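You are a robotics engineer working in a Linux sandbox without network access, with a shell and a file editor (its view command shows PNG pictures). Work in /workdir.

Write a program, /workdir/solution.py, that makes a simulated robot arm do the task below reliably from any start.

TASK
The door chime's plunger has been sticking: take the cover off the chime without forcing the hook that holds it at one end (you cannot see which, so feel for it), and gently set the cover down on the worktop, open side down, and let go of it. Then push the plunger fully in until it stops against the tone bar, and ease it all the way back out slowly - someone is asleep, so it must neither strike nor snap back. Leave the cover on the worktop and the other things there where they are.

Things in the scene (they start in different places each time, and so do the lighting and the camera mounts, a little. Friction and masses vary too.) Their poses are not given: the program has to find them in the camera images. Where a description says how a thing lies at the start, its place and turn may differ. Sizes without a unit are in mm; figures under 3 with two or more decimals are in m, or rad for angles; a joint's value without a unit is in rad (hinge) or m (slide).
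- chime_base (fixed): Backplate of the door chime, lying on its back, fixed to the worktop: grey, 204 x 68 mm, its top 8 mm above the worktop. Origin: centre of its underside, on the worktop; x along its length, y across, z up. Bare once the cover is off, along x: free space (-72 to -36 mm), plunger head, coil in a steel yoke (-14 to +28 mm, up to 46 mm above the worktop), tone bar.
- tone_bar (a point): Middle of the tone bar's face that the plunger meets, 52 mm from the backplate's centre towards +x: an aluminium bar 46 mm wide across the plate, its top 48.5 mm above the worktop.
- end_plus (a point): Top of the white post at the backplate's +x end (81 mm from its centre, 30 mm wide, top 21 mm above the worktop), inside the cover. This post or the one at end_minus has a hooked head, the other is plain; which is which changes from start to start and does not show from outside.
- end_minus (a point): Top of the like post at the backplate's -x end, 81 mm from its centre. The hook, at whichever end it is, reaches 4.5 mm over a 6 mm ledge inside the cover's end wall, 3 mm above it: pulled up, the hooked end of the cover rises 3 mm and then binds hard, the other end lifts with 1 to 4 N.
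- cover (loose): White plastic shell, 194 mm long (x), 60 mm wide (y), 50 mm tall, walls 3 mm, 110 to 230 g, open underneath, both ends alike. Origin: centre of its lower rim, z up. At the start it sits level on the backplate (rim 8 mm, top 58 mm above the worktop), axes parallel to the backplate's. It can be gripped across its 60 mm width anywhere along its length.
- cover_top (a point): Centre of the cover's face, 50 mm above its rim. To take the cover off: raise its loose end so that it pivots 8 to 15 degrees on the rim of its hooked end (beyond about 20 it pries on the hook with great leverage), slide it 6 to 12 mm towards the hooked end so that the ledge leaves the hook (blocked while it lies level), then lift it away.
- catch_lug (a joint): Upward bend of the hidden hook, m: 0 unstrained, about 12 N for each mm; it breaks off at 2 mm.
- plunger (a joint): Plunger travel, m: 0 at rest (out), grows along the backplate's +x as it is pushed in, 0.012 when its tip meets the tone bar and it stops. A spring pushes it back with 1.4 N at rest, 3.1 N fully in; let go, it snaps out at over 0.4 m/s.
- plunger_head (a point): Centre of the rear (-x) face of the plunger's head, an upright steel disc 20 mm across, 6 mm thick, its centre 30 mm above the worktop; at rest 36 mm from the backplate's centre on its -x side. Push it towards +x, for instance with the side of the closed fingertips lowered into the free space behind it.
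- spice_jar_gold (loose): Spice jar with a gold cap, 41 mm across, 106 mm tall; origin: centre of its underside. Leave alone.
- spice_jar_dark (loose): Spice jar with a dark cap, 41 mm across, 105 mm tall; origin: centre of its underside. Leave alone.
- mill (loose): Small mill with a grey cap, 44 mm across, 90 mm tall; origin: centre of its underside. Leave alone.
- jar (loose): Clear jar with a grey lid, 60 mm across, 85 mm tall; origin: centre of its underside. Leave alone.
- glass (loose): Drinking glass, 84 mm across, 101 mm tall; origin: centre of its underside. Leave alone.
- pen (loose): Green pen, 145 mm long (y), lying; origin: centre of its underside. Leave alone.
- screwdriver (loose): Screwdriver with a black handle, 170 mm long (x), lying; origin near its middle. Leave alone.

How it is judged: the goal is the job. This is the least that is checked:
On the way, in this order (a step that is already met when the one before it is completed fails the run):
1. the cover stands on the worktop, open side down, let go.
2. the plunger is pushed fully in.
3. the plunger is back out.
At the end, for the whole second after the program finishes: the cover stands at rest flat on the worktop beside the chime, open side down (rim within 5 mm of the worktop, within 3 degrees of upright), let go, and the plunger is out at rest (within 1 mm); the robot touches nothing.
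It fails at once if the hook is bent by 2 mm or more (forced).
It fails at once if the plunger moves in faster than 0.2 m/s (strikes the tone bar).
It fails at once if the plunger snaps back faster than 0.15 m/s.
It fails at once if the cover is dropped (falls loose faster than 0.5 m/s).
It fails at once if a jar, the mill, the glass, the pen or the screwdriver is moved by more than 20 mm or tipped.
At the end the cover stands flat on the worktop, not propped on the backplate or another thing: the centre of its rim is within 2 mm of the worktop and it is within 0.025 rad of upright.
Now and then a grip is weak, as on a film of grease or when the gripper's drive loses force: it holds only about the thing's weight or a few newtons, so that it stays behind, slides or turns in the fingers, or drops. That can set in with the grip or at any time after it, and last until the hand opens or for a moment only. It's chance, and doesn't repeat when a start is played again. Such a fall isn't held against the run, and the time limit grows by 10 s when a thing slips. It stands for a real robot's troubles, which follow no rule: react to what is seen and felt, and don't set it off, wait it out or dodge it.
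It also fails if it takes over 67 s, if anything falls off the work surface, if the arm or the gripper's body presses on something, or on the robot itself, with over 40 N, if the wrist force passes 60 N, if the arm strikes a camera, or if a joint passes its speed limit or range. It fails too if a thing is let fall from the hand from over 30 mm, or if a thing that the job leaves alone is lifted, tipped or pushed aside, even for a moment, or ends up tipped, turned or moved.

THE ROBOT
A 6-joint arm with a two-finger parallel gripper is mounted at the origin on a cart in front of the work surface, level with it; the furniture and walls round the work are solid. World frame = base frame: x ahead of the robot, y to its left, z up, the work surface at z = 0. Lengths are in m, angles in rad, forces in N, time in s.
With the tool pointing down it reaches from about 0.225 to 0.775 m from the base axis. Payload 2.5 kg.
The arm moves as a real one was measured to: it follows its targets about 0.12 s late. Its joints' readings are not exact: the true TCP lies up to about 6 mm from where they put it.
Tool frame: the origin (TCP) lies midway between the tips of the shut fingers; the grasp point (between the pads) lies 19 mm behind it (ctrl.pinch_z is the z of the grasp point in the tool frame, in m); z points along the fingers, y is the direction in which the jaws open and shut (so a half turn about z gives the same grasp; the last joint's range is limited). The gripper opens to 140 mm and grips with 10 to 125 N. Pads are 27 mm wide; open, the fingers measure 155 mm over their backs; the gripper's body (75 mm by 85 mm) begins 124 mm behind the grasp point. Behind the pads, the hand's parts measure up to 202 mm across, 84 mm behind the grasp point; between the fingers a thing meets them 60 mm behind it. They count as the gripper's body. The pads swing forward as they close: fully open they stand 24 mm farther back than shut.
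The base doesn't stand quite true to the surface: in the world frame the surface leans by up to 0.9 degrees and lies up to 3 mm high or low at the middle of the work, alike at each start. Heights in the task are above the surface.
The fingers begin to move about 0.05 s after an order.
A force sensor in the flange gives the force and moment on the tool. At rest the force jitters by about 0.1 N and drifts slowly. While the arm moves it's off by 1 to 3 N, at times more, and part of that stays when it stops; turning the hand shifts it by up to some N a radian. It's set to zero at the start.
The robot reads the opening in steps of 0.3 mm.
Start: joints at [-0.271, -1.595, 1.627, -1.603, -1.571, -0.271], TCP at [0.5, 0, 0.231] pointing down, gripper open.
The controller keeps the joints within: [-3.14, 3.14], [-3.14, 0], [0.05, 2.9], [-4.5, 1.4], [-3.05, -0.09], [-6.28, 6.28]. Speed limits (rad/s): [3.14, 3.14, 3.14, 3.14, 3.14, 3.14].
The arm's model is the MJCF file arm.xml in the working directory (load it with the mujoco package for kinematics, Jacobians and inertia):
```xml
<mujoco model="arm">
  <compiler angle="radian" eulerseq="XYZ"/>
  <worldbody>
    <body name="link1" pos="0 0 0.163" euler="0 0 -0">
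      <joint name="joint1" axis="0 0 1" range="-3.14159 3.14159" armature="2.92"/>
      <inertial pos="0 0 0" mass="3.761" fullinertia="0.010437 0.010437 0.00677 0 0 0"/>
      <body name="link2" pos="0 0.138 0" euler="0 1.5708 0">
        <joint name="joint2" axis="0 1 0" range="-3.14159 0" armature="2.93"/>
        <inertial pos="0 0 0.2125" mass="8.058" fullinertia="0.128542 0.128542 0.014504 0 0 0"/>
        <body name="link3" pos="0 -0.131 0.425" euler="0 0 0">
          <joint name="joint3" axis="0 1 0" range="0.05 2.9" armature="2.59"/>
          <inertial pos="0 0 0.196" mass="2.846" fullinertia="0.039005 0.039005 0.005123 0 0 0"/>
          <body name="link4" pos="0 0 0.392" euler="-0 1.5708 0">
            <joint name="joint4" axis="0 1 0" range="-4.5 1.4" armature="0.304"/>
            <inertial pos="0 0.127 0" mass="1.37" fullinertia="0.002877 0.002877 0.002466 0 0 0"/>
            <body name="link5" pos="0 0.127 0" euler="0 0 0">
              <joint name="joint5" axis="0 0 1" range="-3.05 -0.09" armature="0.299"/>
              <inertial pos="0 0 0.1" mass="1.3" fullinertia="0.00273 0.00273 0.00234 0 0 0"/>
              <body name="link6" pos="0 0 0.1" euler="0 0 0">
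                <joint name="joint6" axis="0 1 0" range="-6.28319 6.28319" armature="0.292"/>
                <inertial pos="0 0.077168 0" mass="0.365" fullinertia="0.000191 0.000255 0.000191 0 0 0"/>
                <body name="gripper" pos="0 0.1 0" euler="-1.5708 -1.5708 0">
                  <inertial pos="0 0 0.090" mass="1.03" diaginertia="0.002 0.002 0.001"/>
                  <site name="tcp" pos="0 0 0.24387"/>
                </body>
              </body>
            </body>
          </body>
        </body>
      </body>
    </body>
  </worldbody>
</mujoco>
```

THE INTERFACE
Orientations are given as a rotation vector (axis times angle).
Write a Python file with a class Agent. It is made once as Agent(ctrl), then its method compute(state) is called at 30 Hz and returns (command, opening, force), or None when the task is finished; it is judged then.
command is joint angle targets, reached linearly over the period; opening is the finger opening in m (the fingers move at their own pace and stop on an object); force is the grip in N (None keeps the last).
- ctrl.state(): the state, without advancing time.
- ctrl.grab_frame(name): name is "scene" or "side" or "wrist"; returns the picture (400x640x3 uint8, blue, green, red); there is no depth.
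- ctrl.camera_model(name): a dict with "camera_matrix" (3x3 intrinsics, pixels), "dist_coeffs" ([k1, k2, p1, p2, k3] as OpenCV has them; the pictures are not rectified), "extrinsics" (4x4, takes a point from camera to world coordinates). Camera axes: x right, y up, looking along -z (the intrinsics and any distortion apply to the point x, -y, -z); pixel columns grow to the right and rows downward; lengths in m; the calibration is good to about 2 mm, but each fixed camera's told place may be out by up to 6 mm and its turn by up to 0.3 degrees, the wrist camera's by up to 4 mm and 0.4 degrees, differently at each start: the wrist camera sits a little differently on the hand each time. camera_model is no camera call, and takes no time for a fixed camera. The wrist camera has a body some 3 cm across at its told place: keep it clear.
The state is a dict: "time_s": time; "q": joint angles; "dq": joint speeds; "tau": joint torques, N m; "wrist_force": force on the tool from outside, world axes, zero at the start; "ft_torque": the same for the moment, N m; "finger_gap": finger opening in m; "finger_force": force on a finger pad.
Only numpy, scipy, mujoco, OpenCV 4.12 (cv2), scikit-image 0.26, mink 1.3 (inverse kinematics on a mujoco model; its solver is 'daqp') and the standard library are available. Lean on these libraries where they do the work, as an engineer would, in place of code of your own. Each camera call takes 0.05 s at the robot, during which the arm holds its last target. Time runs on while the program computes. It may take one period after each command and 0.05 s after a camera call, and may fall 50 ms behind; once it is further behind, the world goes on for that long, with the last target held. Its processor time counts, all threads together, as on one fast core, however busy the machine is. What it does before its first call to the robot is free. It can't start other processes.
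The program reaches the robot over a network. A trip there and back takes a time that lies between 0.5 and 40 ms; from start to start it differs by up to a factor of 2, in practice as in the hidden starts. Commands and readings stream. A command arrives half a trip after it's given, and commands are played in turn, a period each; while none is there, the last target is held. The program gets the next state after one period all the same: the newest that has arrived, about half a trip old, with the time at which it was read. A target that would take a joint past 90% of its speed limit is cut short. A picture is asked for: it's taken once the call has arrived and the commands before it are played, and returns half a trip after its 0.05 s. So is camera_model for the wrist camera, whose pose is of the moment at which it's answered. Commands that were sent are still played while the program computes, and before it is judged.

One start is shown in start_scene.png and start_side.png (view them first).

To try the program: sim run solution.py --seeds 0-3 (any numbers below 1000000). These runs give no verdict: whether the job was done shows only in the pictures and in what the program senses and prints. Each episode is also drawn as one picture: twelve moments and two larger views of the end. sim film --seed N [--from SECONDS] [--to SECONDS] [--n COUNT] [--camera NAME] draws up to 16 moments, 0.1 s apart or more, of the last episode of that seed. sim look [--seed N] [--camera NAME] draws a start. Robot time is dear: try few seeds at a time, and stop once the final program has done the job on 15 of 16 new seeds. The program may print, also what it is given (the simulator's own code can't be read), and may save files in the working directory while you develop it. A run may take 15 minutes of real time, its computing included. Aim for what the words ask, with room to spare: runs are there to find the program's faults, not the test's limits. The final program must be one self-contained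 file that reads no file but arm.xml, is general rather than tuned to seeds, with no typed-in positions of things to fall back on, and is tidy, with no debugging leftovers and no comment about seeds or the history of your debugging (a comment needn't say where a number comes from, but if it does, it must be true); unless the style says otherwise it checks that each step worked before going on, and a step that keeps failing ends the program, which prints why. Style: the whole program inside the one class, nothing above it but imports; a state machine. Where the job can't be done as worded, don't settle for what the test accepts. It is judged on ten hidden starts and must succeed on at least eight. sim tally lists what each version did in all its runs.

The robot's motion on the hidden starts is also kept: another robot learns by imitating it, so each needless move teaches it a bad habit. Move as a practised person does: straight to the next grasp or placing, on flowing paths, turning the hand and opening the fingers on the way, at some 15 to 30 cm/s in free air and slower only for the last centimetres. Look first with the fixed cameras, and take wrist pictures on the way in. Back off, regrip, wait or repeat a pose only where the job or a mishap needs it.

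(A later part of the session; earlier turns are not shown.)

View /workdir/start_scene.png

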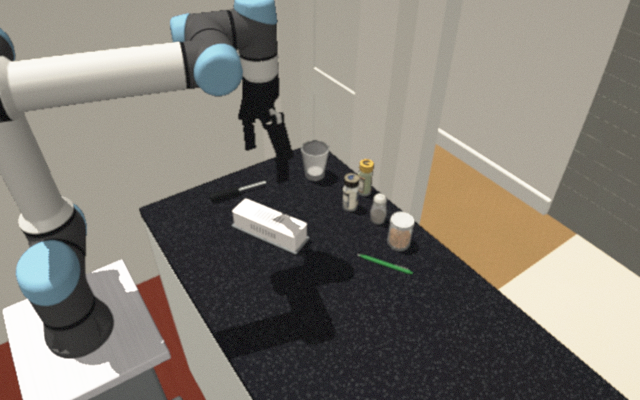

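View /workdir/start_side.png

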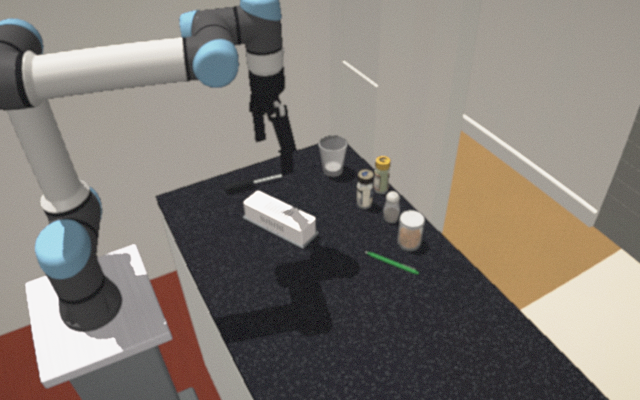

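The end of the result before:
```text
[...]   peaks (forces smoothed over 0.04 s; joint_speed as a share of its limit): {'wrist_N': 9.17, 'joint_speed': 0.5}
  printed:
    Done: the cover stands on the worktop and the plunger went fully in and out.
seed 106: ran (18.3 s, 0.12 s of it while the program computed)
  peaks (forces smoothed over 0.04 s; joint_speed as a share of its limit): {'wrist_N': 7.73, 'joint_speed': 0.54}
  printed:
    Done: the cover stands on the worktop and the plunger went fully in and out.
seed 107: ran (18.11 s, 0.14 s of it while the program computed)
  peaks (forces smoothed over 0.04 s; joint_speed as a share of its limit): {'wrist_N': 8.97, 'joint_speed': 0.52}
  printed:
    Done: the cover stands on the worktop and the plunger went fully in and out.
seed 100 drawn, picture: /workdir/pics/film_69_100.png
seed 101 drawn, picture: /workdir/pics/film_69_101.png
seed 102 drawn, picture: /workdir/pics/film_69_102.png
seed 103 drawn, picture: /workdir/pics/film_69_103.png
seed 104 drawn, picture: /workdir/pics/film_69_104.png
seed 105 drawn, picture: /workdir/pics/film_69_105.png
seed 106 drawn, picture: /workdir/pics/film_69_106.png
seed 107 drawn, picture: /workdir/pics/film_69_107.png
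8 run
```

```bash
cd /workdir; sim film --seed 103 --from 11.5 --to 17 --n 12 --camera wrist; python3 -c "
import cv2,numpy as np
I=[cv2.resize(cv2.imread(f'pics/film_69_{s}.png')[675:],None,fx=.8,fy=.8) for s in range(100,108)]
cv2.imwrite('m.png',np.vstack([np.hstack(I[i:i+2]) for i in range(0,8,2)]))"; cp $(ls -t pics/part* | head -1) m2.png
```

View /workdir/m.png

View /workdir/m2.png

```text
picture: /workdir/pics/part_1_103.png
```

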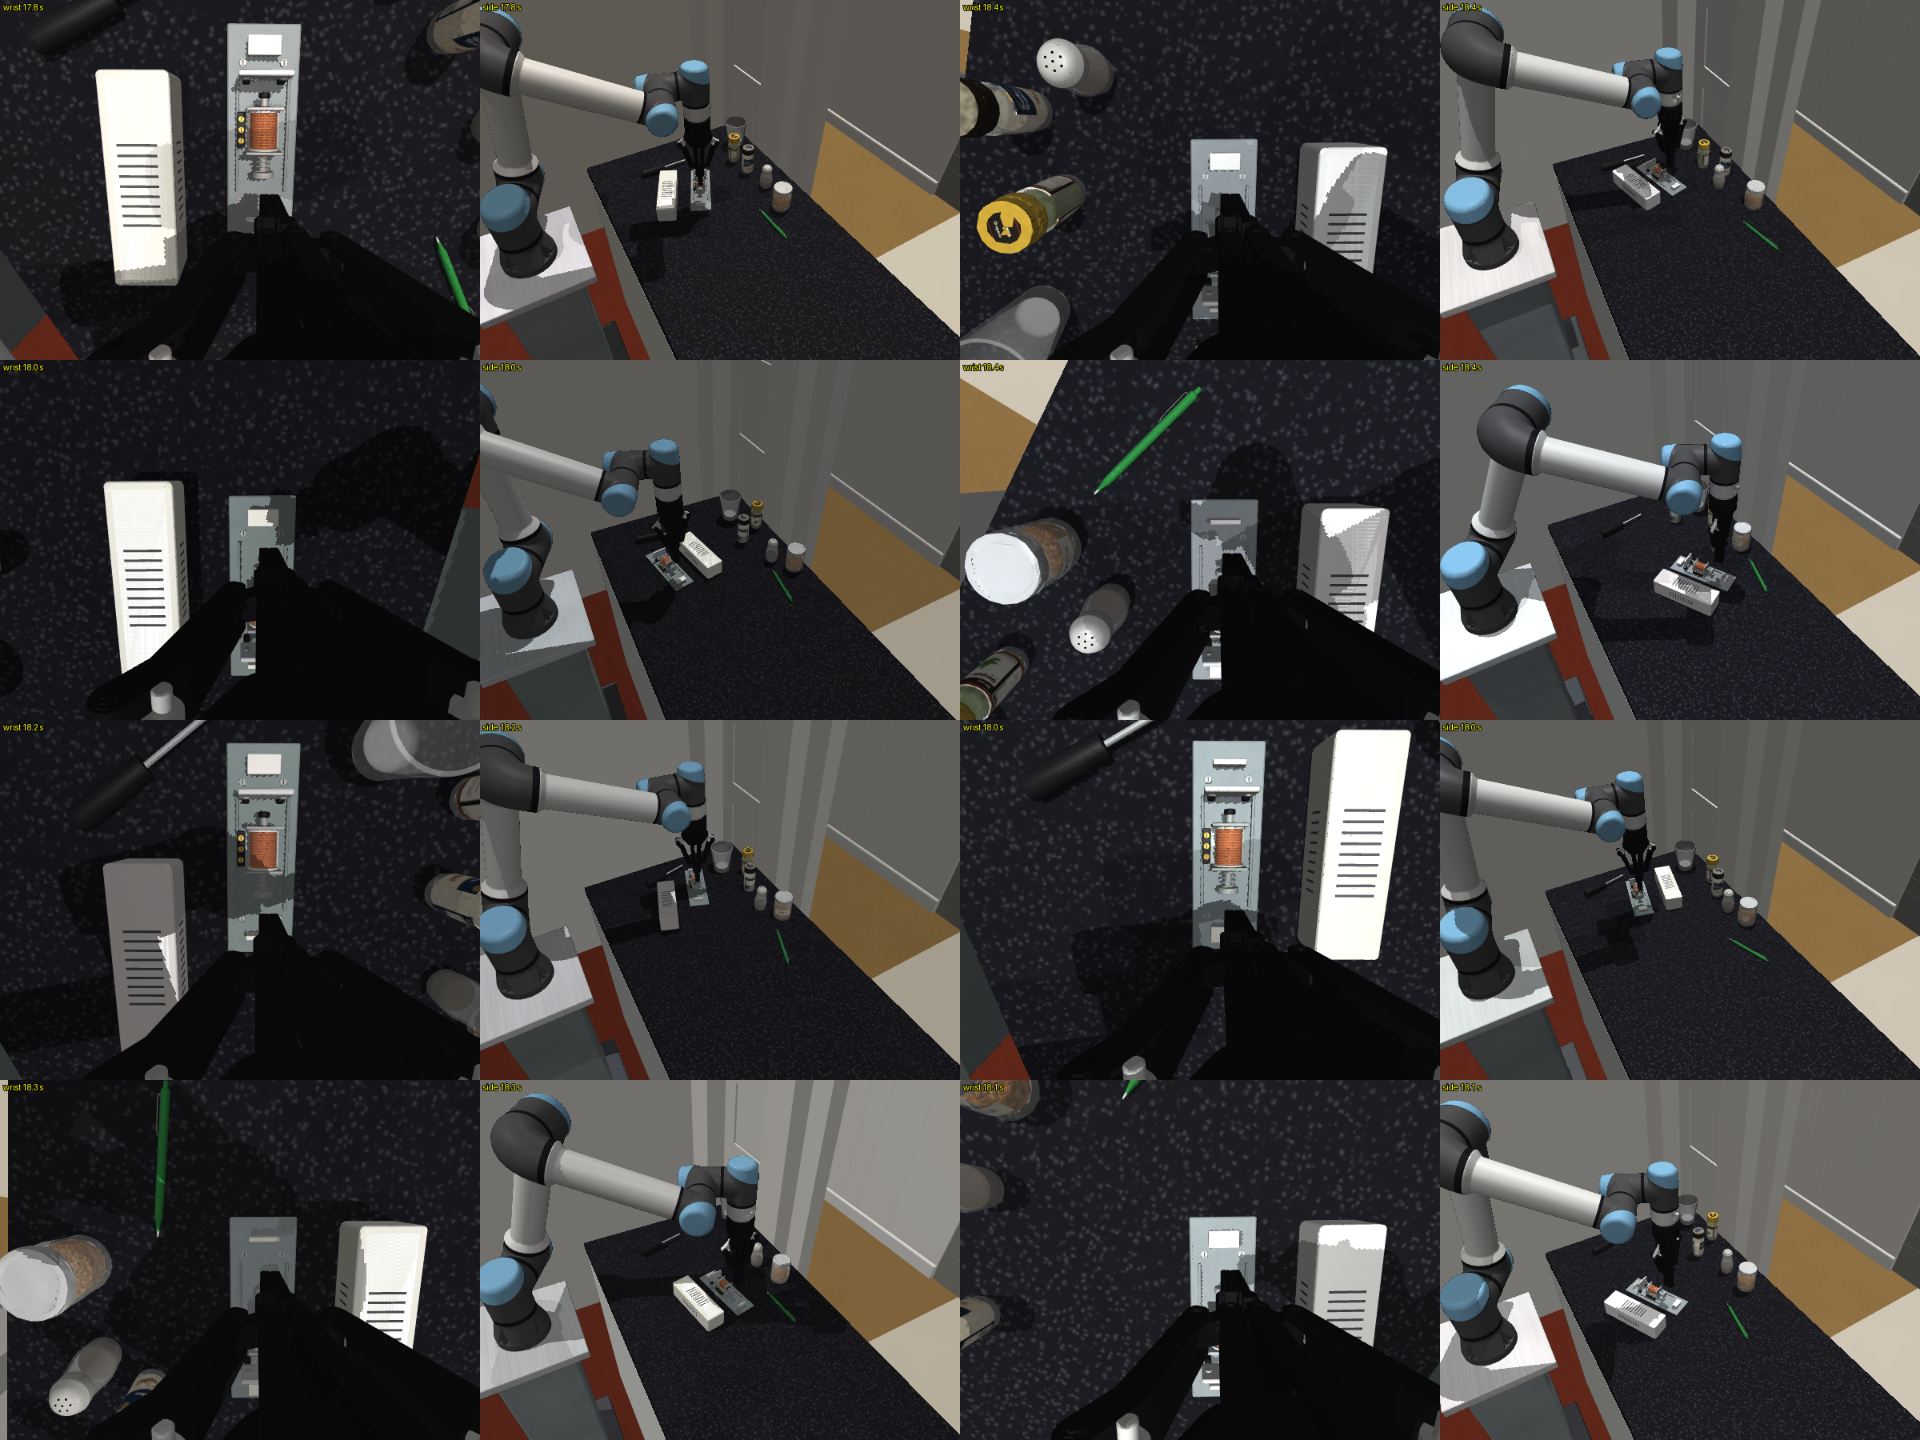

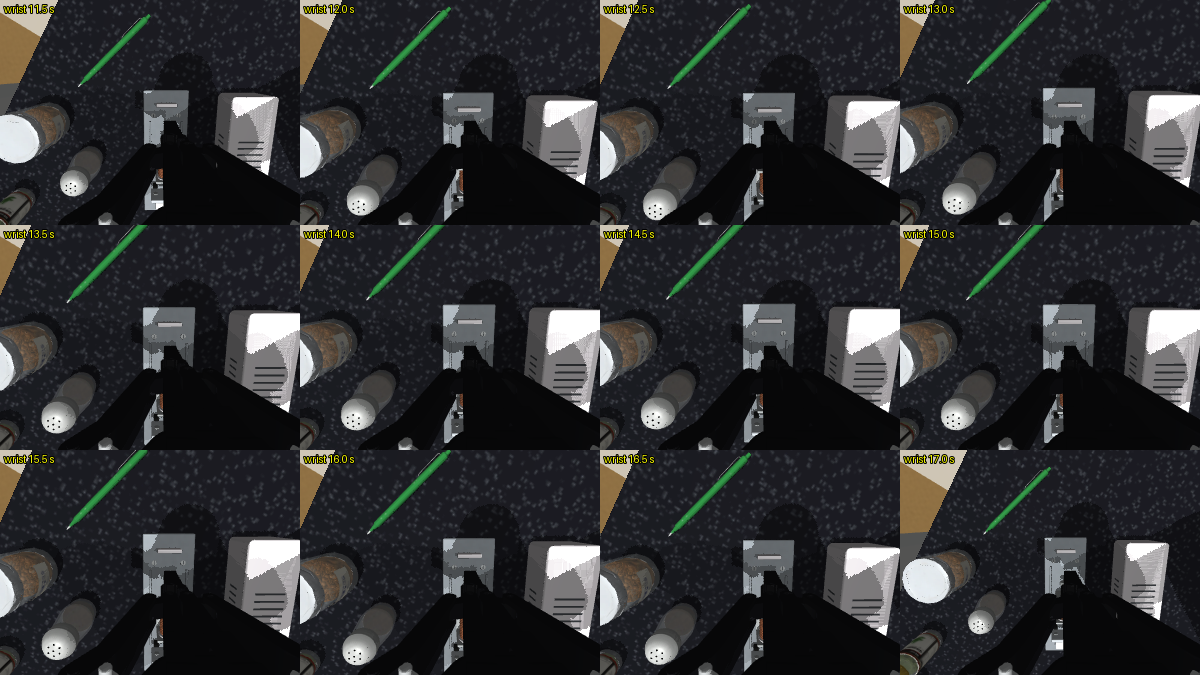

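```bash
cd /workdir; sim film --seed 100 --from 12.0 --to 16.4 --n 12 --camera wrist; cp $(ls -t pics/part* | head -1) m2.png; echo '{"600":["carry",0.33,0.4,0.068],"610":["lift",0.5,0.3,0.064]}' > inj.json; sim run dev.py --seeds 2,4 | cut -c1-260; sim run solution.py --seeds 108-115; python3 -c "
import cv2,numpy as np,glob
I=[cv2.resize(cv2.imread(glob.glob(f'pics/film_*_{s}.png')[0])[675:],None,fx=.8,fy=.8) for s in range(108,116)]
cv2.imwrite('m.png',np.vstack([np.hstack(I[i:i+2]) for i in range(0,8,2)]))"
```

View /workdir/m2.png

View /workdir/m.png

```text
picture: /workdir/pics/part_2_100.png
seed 2: ran (12.77 s, 0.44 s of it while the program computed)
  peaks (forces smoothed over 0.04 s; joint_speed as a share of its limit): {'wrist_N': 8.14, 'joint_speed': 0.55}
  printed:
    7.6 s, carry: the cover was lost on the way
    Giving up: the cover has tumbled and no longer lies open side down.
    600_51 facing 0 look@0.0 approach@0.0 {598.8 37.6 3.5 65.6 0.99} grip@2.2 {0.7 -14.0 -2.4 0.60} feel@2.7 [F [-0.2 -0.3  3.1]] tilt@3.8 [pull 6.0 lever -0.40 My -0.19 rise 5.5] {0.4 -14.2 -2.0 0.67} slide@5.2 lift@6.5 {1.8 -14.2 -2.4 0.67} carry@7.1 survey@
seed 4: ran (27.54 s, 0.38 s of it while the program computed)
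  peaks (forces smoothed over 0.04 s; joint_speed as a share of its limit): {'wrist_N': 19.21, 'joint_speed': 0.63}
  printed:
    7.4 s, lift: the cover slipped in the fingers
    17.6 s, release: the cover may not stand flat
    Done: the cover stands on the worktop and the plunger went fully in and out.
    610_-123 facing 1 look@0.0 approach@0.0 {613.8 -127.4 0.0 70.8 1.00} grip@2.4 {1.1 -13.8 -1.3 0.58} feel@2.9 [F [-0.1 -0.7  2.4]] tilt@4.1 [pull 7.4 lever -0.44 My -0.23 rise 5.8] {1.2 -14.1 -1.4 0.70} slide@5.5 lift@6.8 {1.8 -19.7 -2.4 0.71} {2.0 -20.0 -2
seed 2 drawn, picture: /workdir/pics/film_71_2.png
seed 4 drawn, picture: /workdir/pics/film_71_4.png
2 run
seed 108: ran (18.4 s, 0.18 s of it while the program computed)
  peaks (forces smoothed over 0.04 s; joint_speed as a share of its limit): {'wrist_N': 9.03, 'joint_speed': 0.68}
  printed:
    Done: the cover stands on the worktop and the plunger went fully in and out.
seed 109: ran (18.52 s, 0.12 s of it while the program computed)
  peaks (forces smoothed over 0.04 s; joint_speed as a share of its limit): {'wrist_N': 10.65, 'joint_speed': 0.7}
  printed:
    Done: the cover stands on the worktop and the plunger went fully in and out.
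seed 110: ran (18.27 s)
  peaks (forces smoothed over 0.04 s; joint_speed as a share of its limit): {'wrist_N': 8.23, 'joint_speed': 0.59}
  printed:
    Done: the cover stands on the worktop and the plunger went fully in and out.
seed 111: ran (18.22 s, 0.17 s of it while the program computed)
  peaks (forces smoothed over 0.04 s; joint_speed as a share of its limit): {'wrist_N': 9.45, 'joint_speed': 0.54}
  printed:
    Done: the cover stands on the worktop and the plunger went fully in and out.
seed 112: ran (17.55 s, 0.07 s of it while the program computed)
  peaks (forces smoothed over 0.04 s; joint_speed as a share of its limit): {'wrist_N': 9.74, 'joint_speed': 0.56}
  printed:
    Done: the cover stands on the worktop and the plunger went fully in and out.
seed 113: ran (18.32 s)
  peaks (forces smoothed over 0.04 s; joint_speed as a share of its limit): {'wrist_N': 8.58, 'joint_speed': 0.51}
  printed:
    Done: the cover stands on the worktop and the plunger went fully in and out.
seed 114: ran (18.23 s, 0.07 s of it while the program computed)
  peaks (forces smoothed over 0.04 s; joint_speed as a share of its limit): {'wrist_N': 10.98, 'joint_speed': 0.7}
  printed:
    Done: the cover stands on the worktop and the plunger went fully in and out.
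seed 115: ran (23.14 s, 0.27 s of it while the program computed)
  peaks (forces smoothed over 0.04 s; joint_speed as a share of its limit): {'wrist_N': 32.0, 'joint_speed': 0.42}
  printed:
    2.0 s, approach: the fingers met something
    Done: the cover stands on the worktop and the plunger went fully in and out.
seed 108 drawn, picture: /workdir/pics/film_79_108.png
seed 109 drawn, picture: /workdir/pics/film_79_109.png
seed 110 drawn, picture: /workdir/pics/film_79_110.png
seed 111 drawn, picture: /workdir/pics/film_79_111.png
seed 112 drawn, picture: /workdir/pics/film_79_112.png
seed 113 drawn, picture: /workdir/pics/film_79_113.png
seed 114 drawn, picture: /workdir/pics/film_79_114.png
seed 115 drawn, picture: /workdir/pics/film_79_115.png
8 run
```

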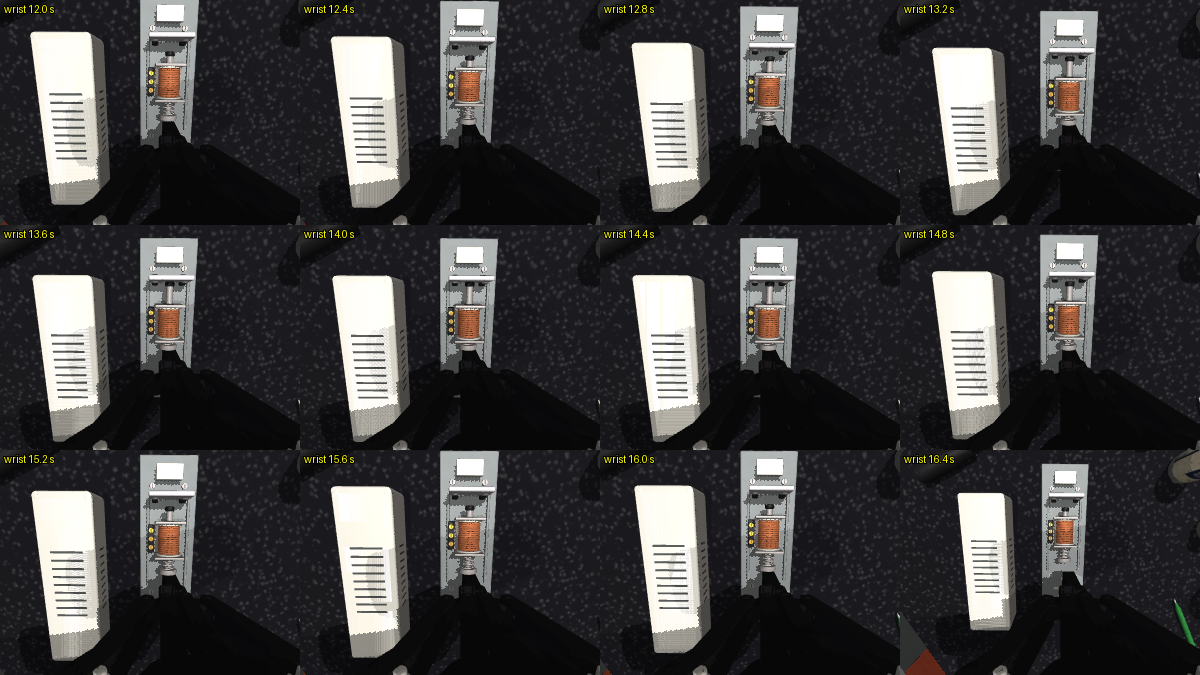

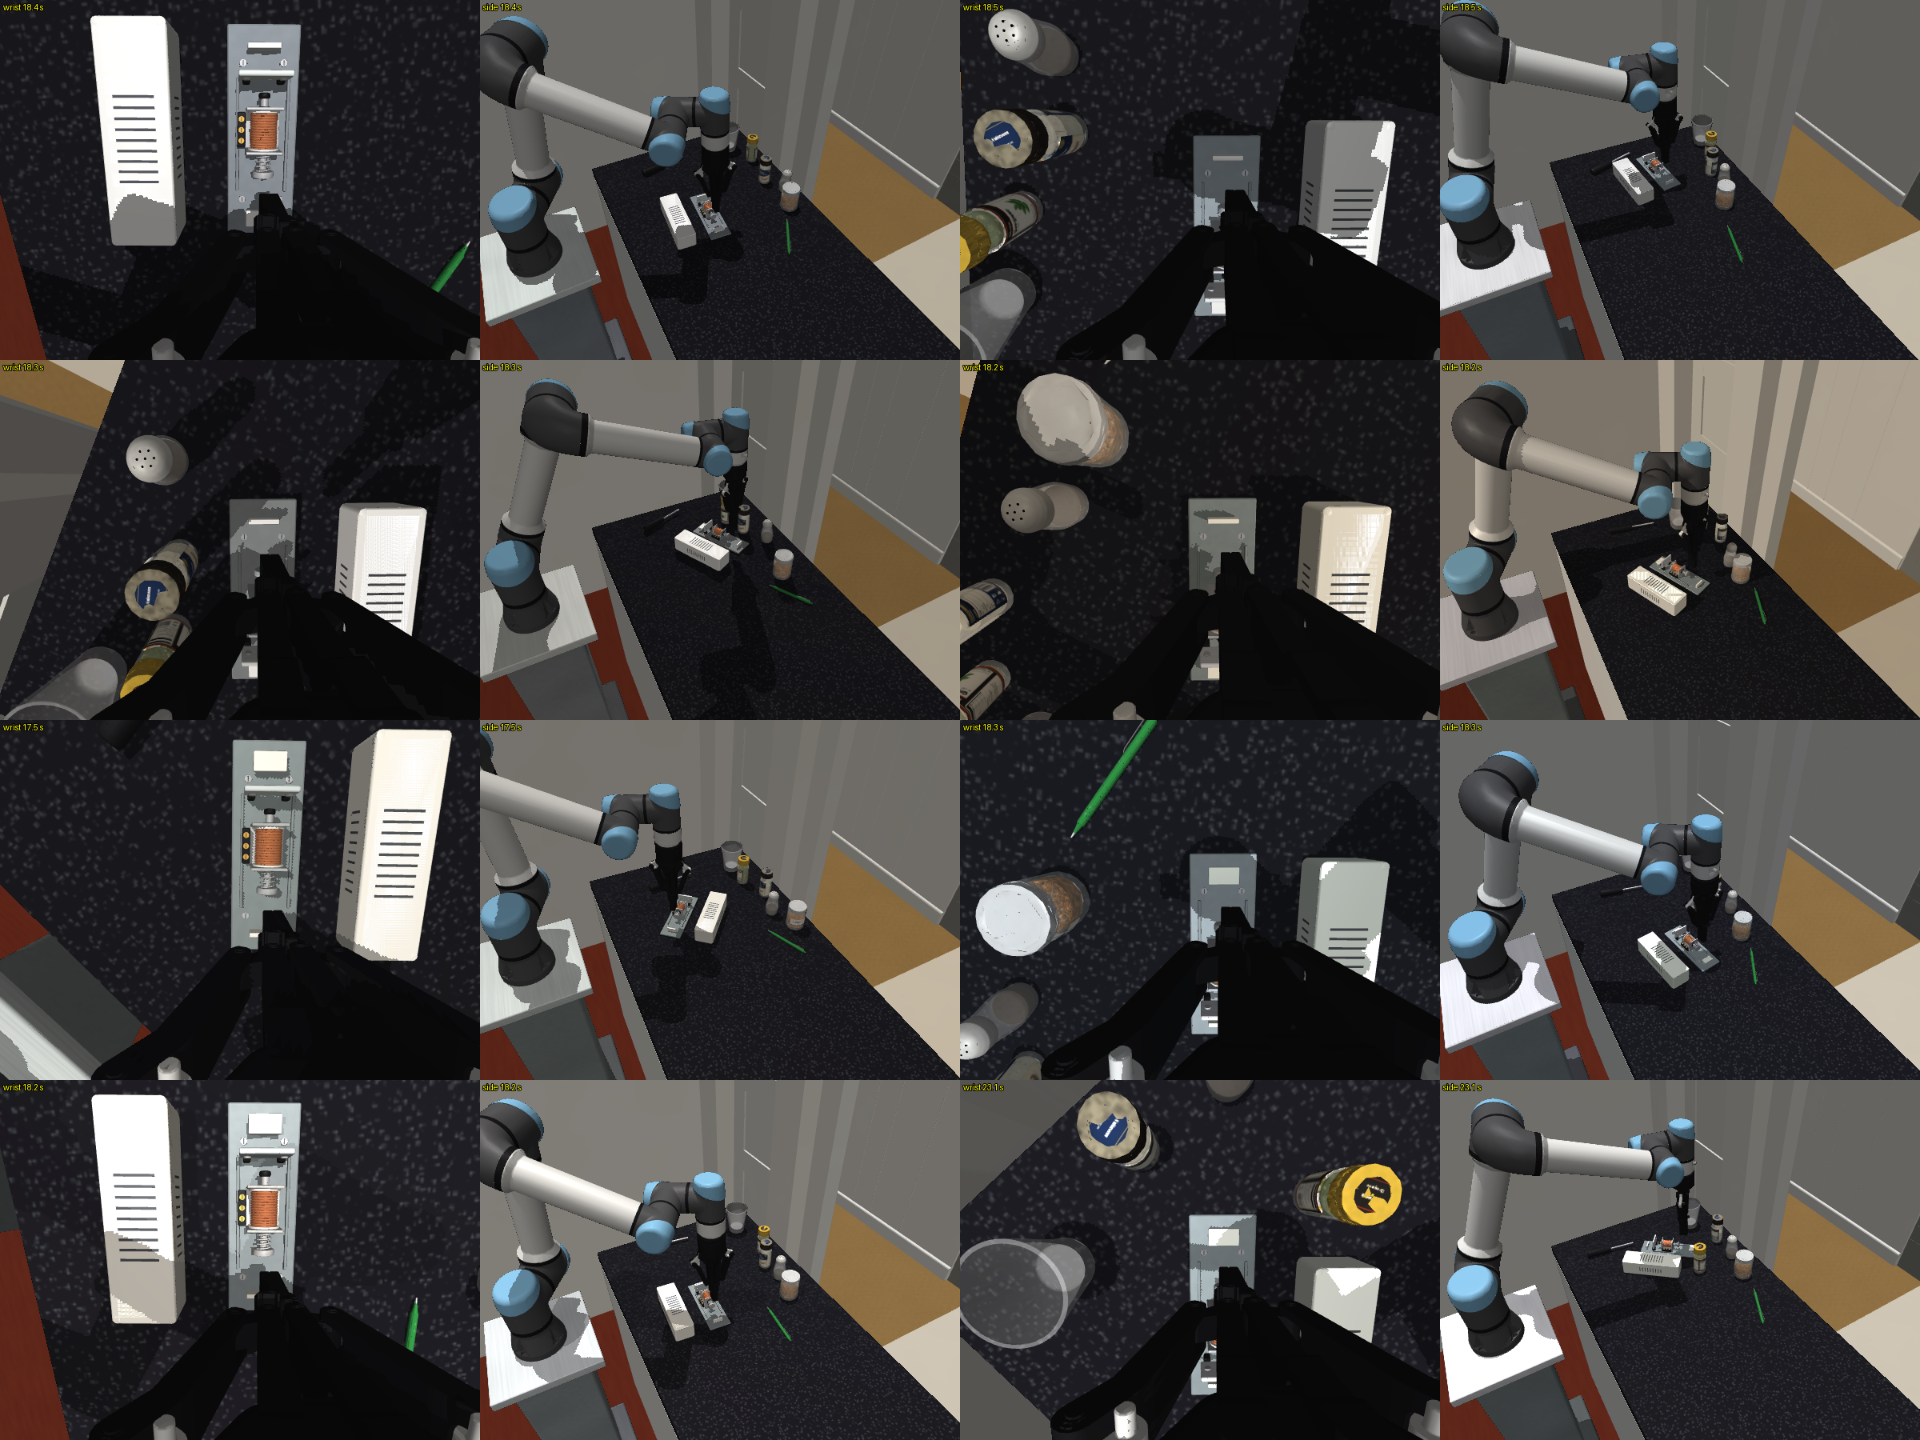

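```bash
cd /workdir; sim film --seed 115 --from 0.9 --to 3.1 --n 12 --camera wrist; cp $(ls -t pics/part* | head -1) m.png; sim film --seed 115 --from 0.9 --to 3.1 --n 12 --camera side; cp $(ls -t pics/part* | head -1) m2.png; sim film --seed 110 --from 0.0 --to 8 --n 12 --camera wrist; cp $(ls -t pics/part* | head -1) m3.png
```

View /workdir/m.png

View /workdir/m2.png

View /workdir/m3.png

```text
picture: /workdir/pics/part_3_115.png
picture: /workdir/pics/part_4_115.png
picture: /workdir/pics/part_5_110.png
```

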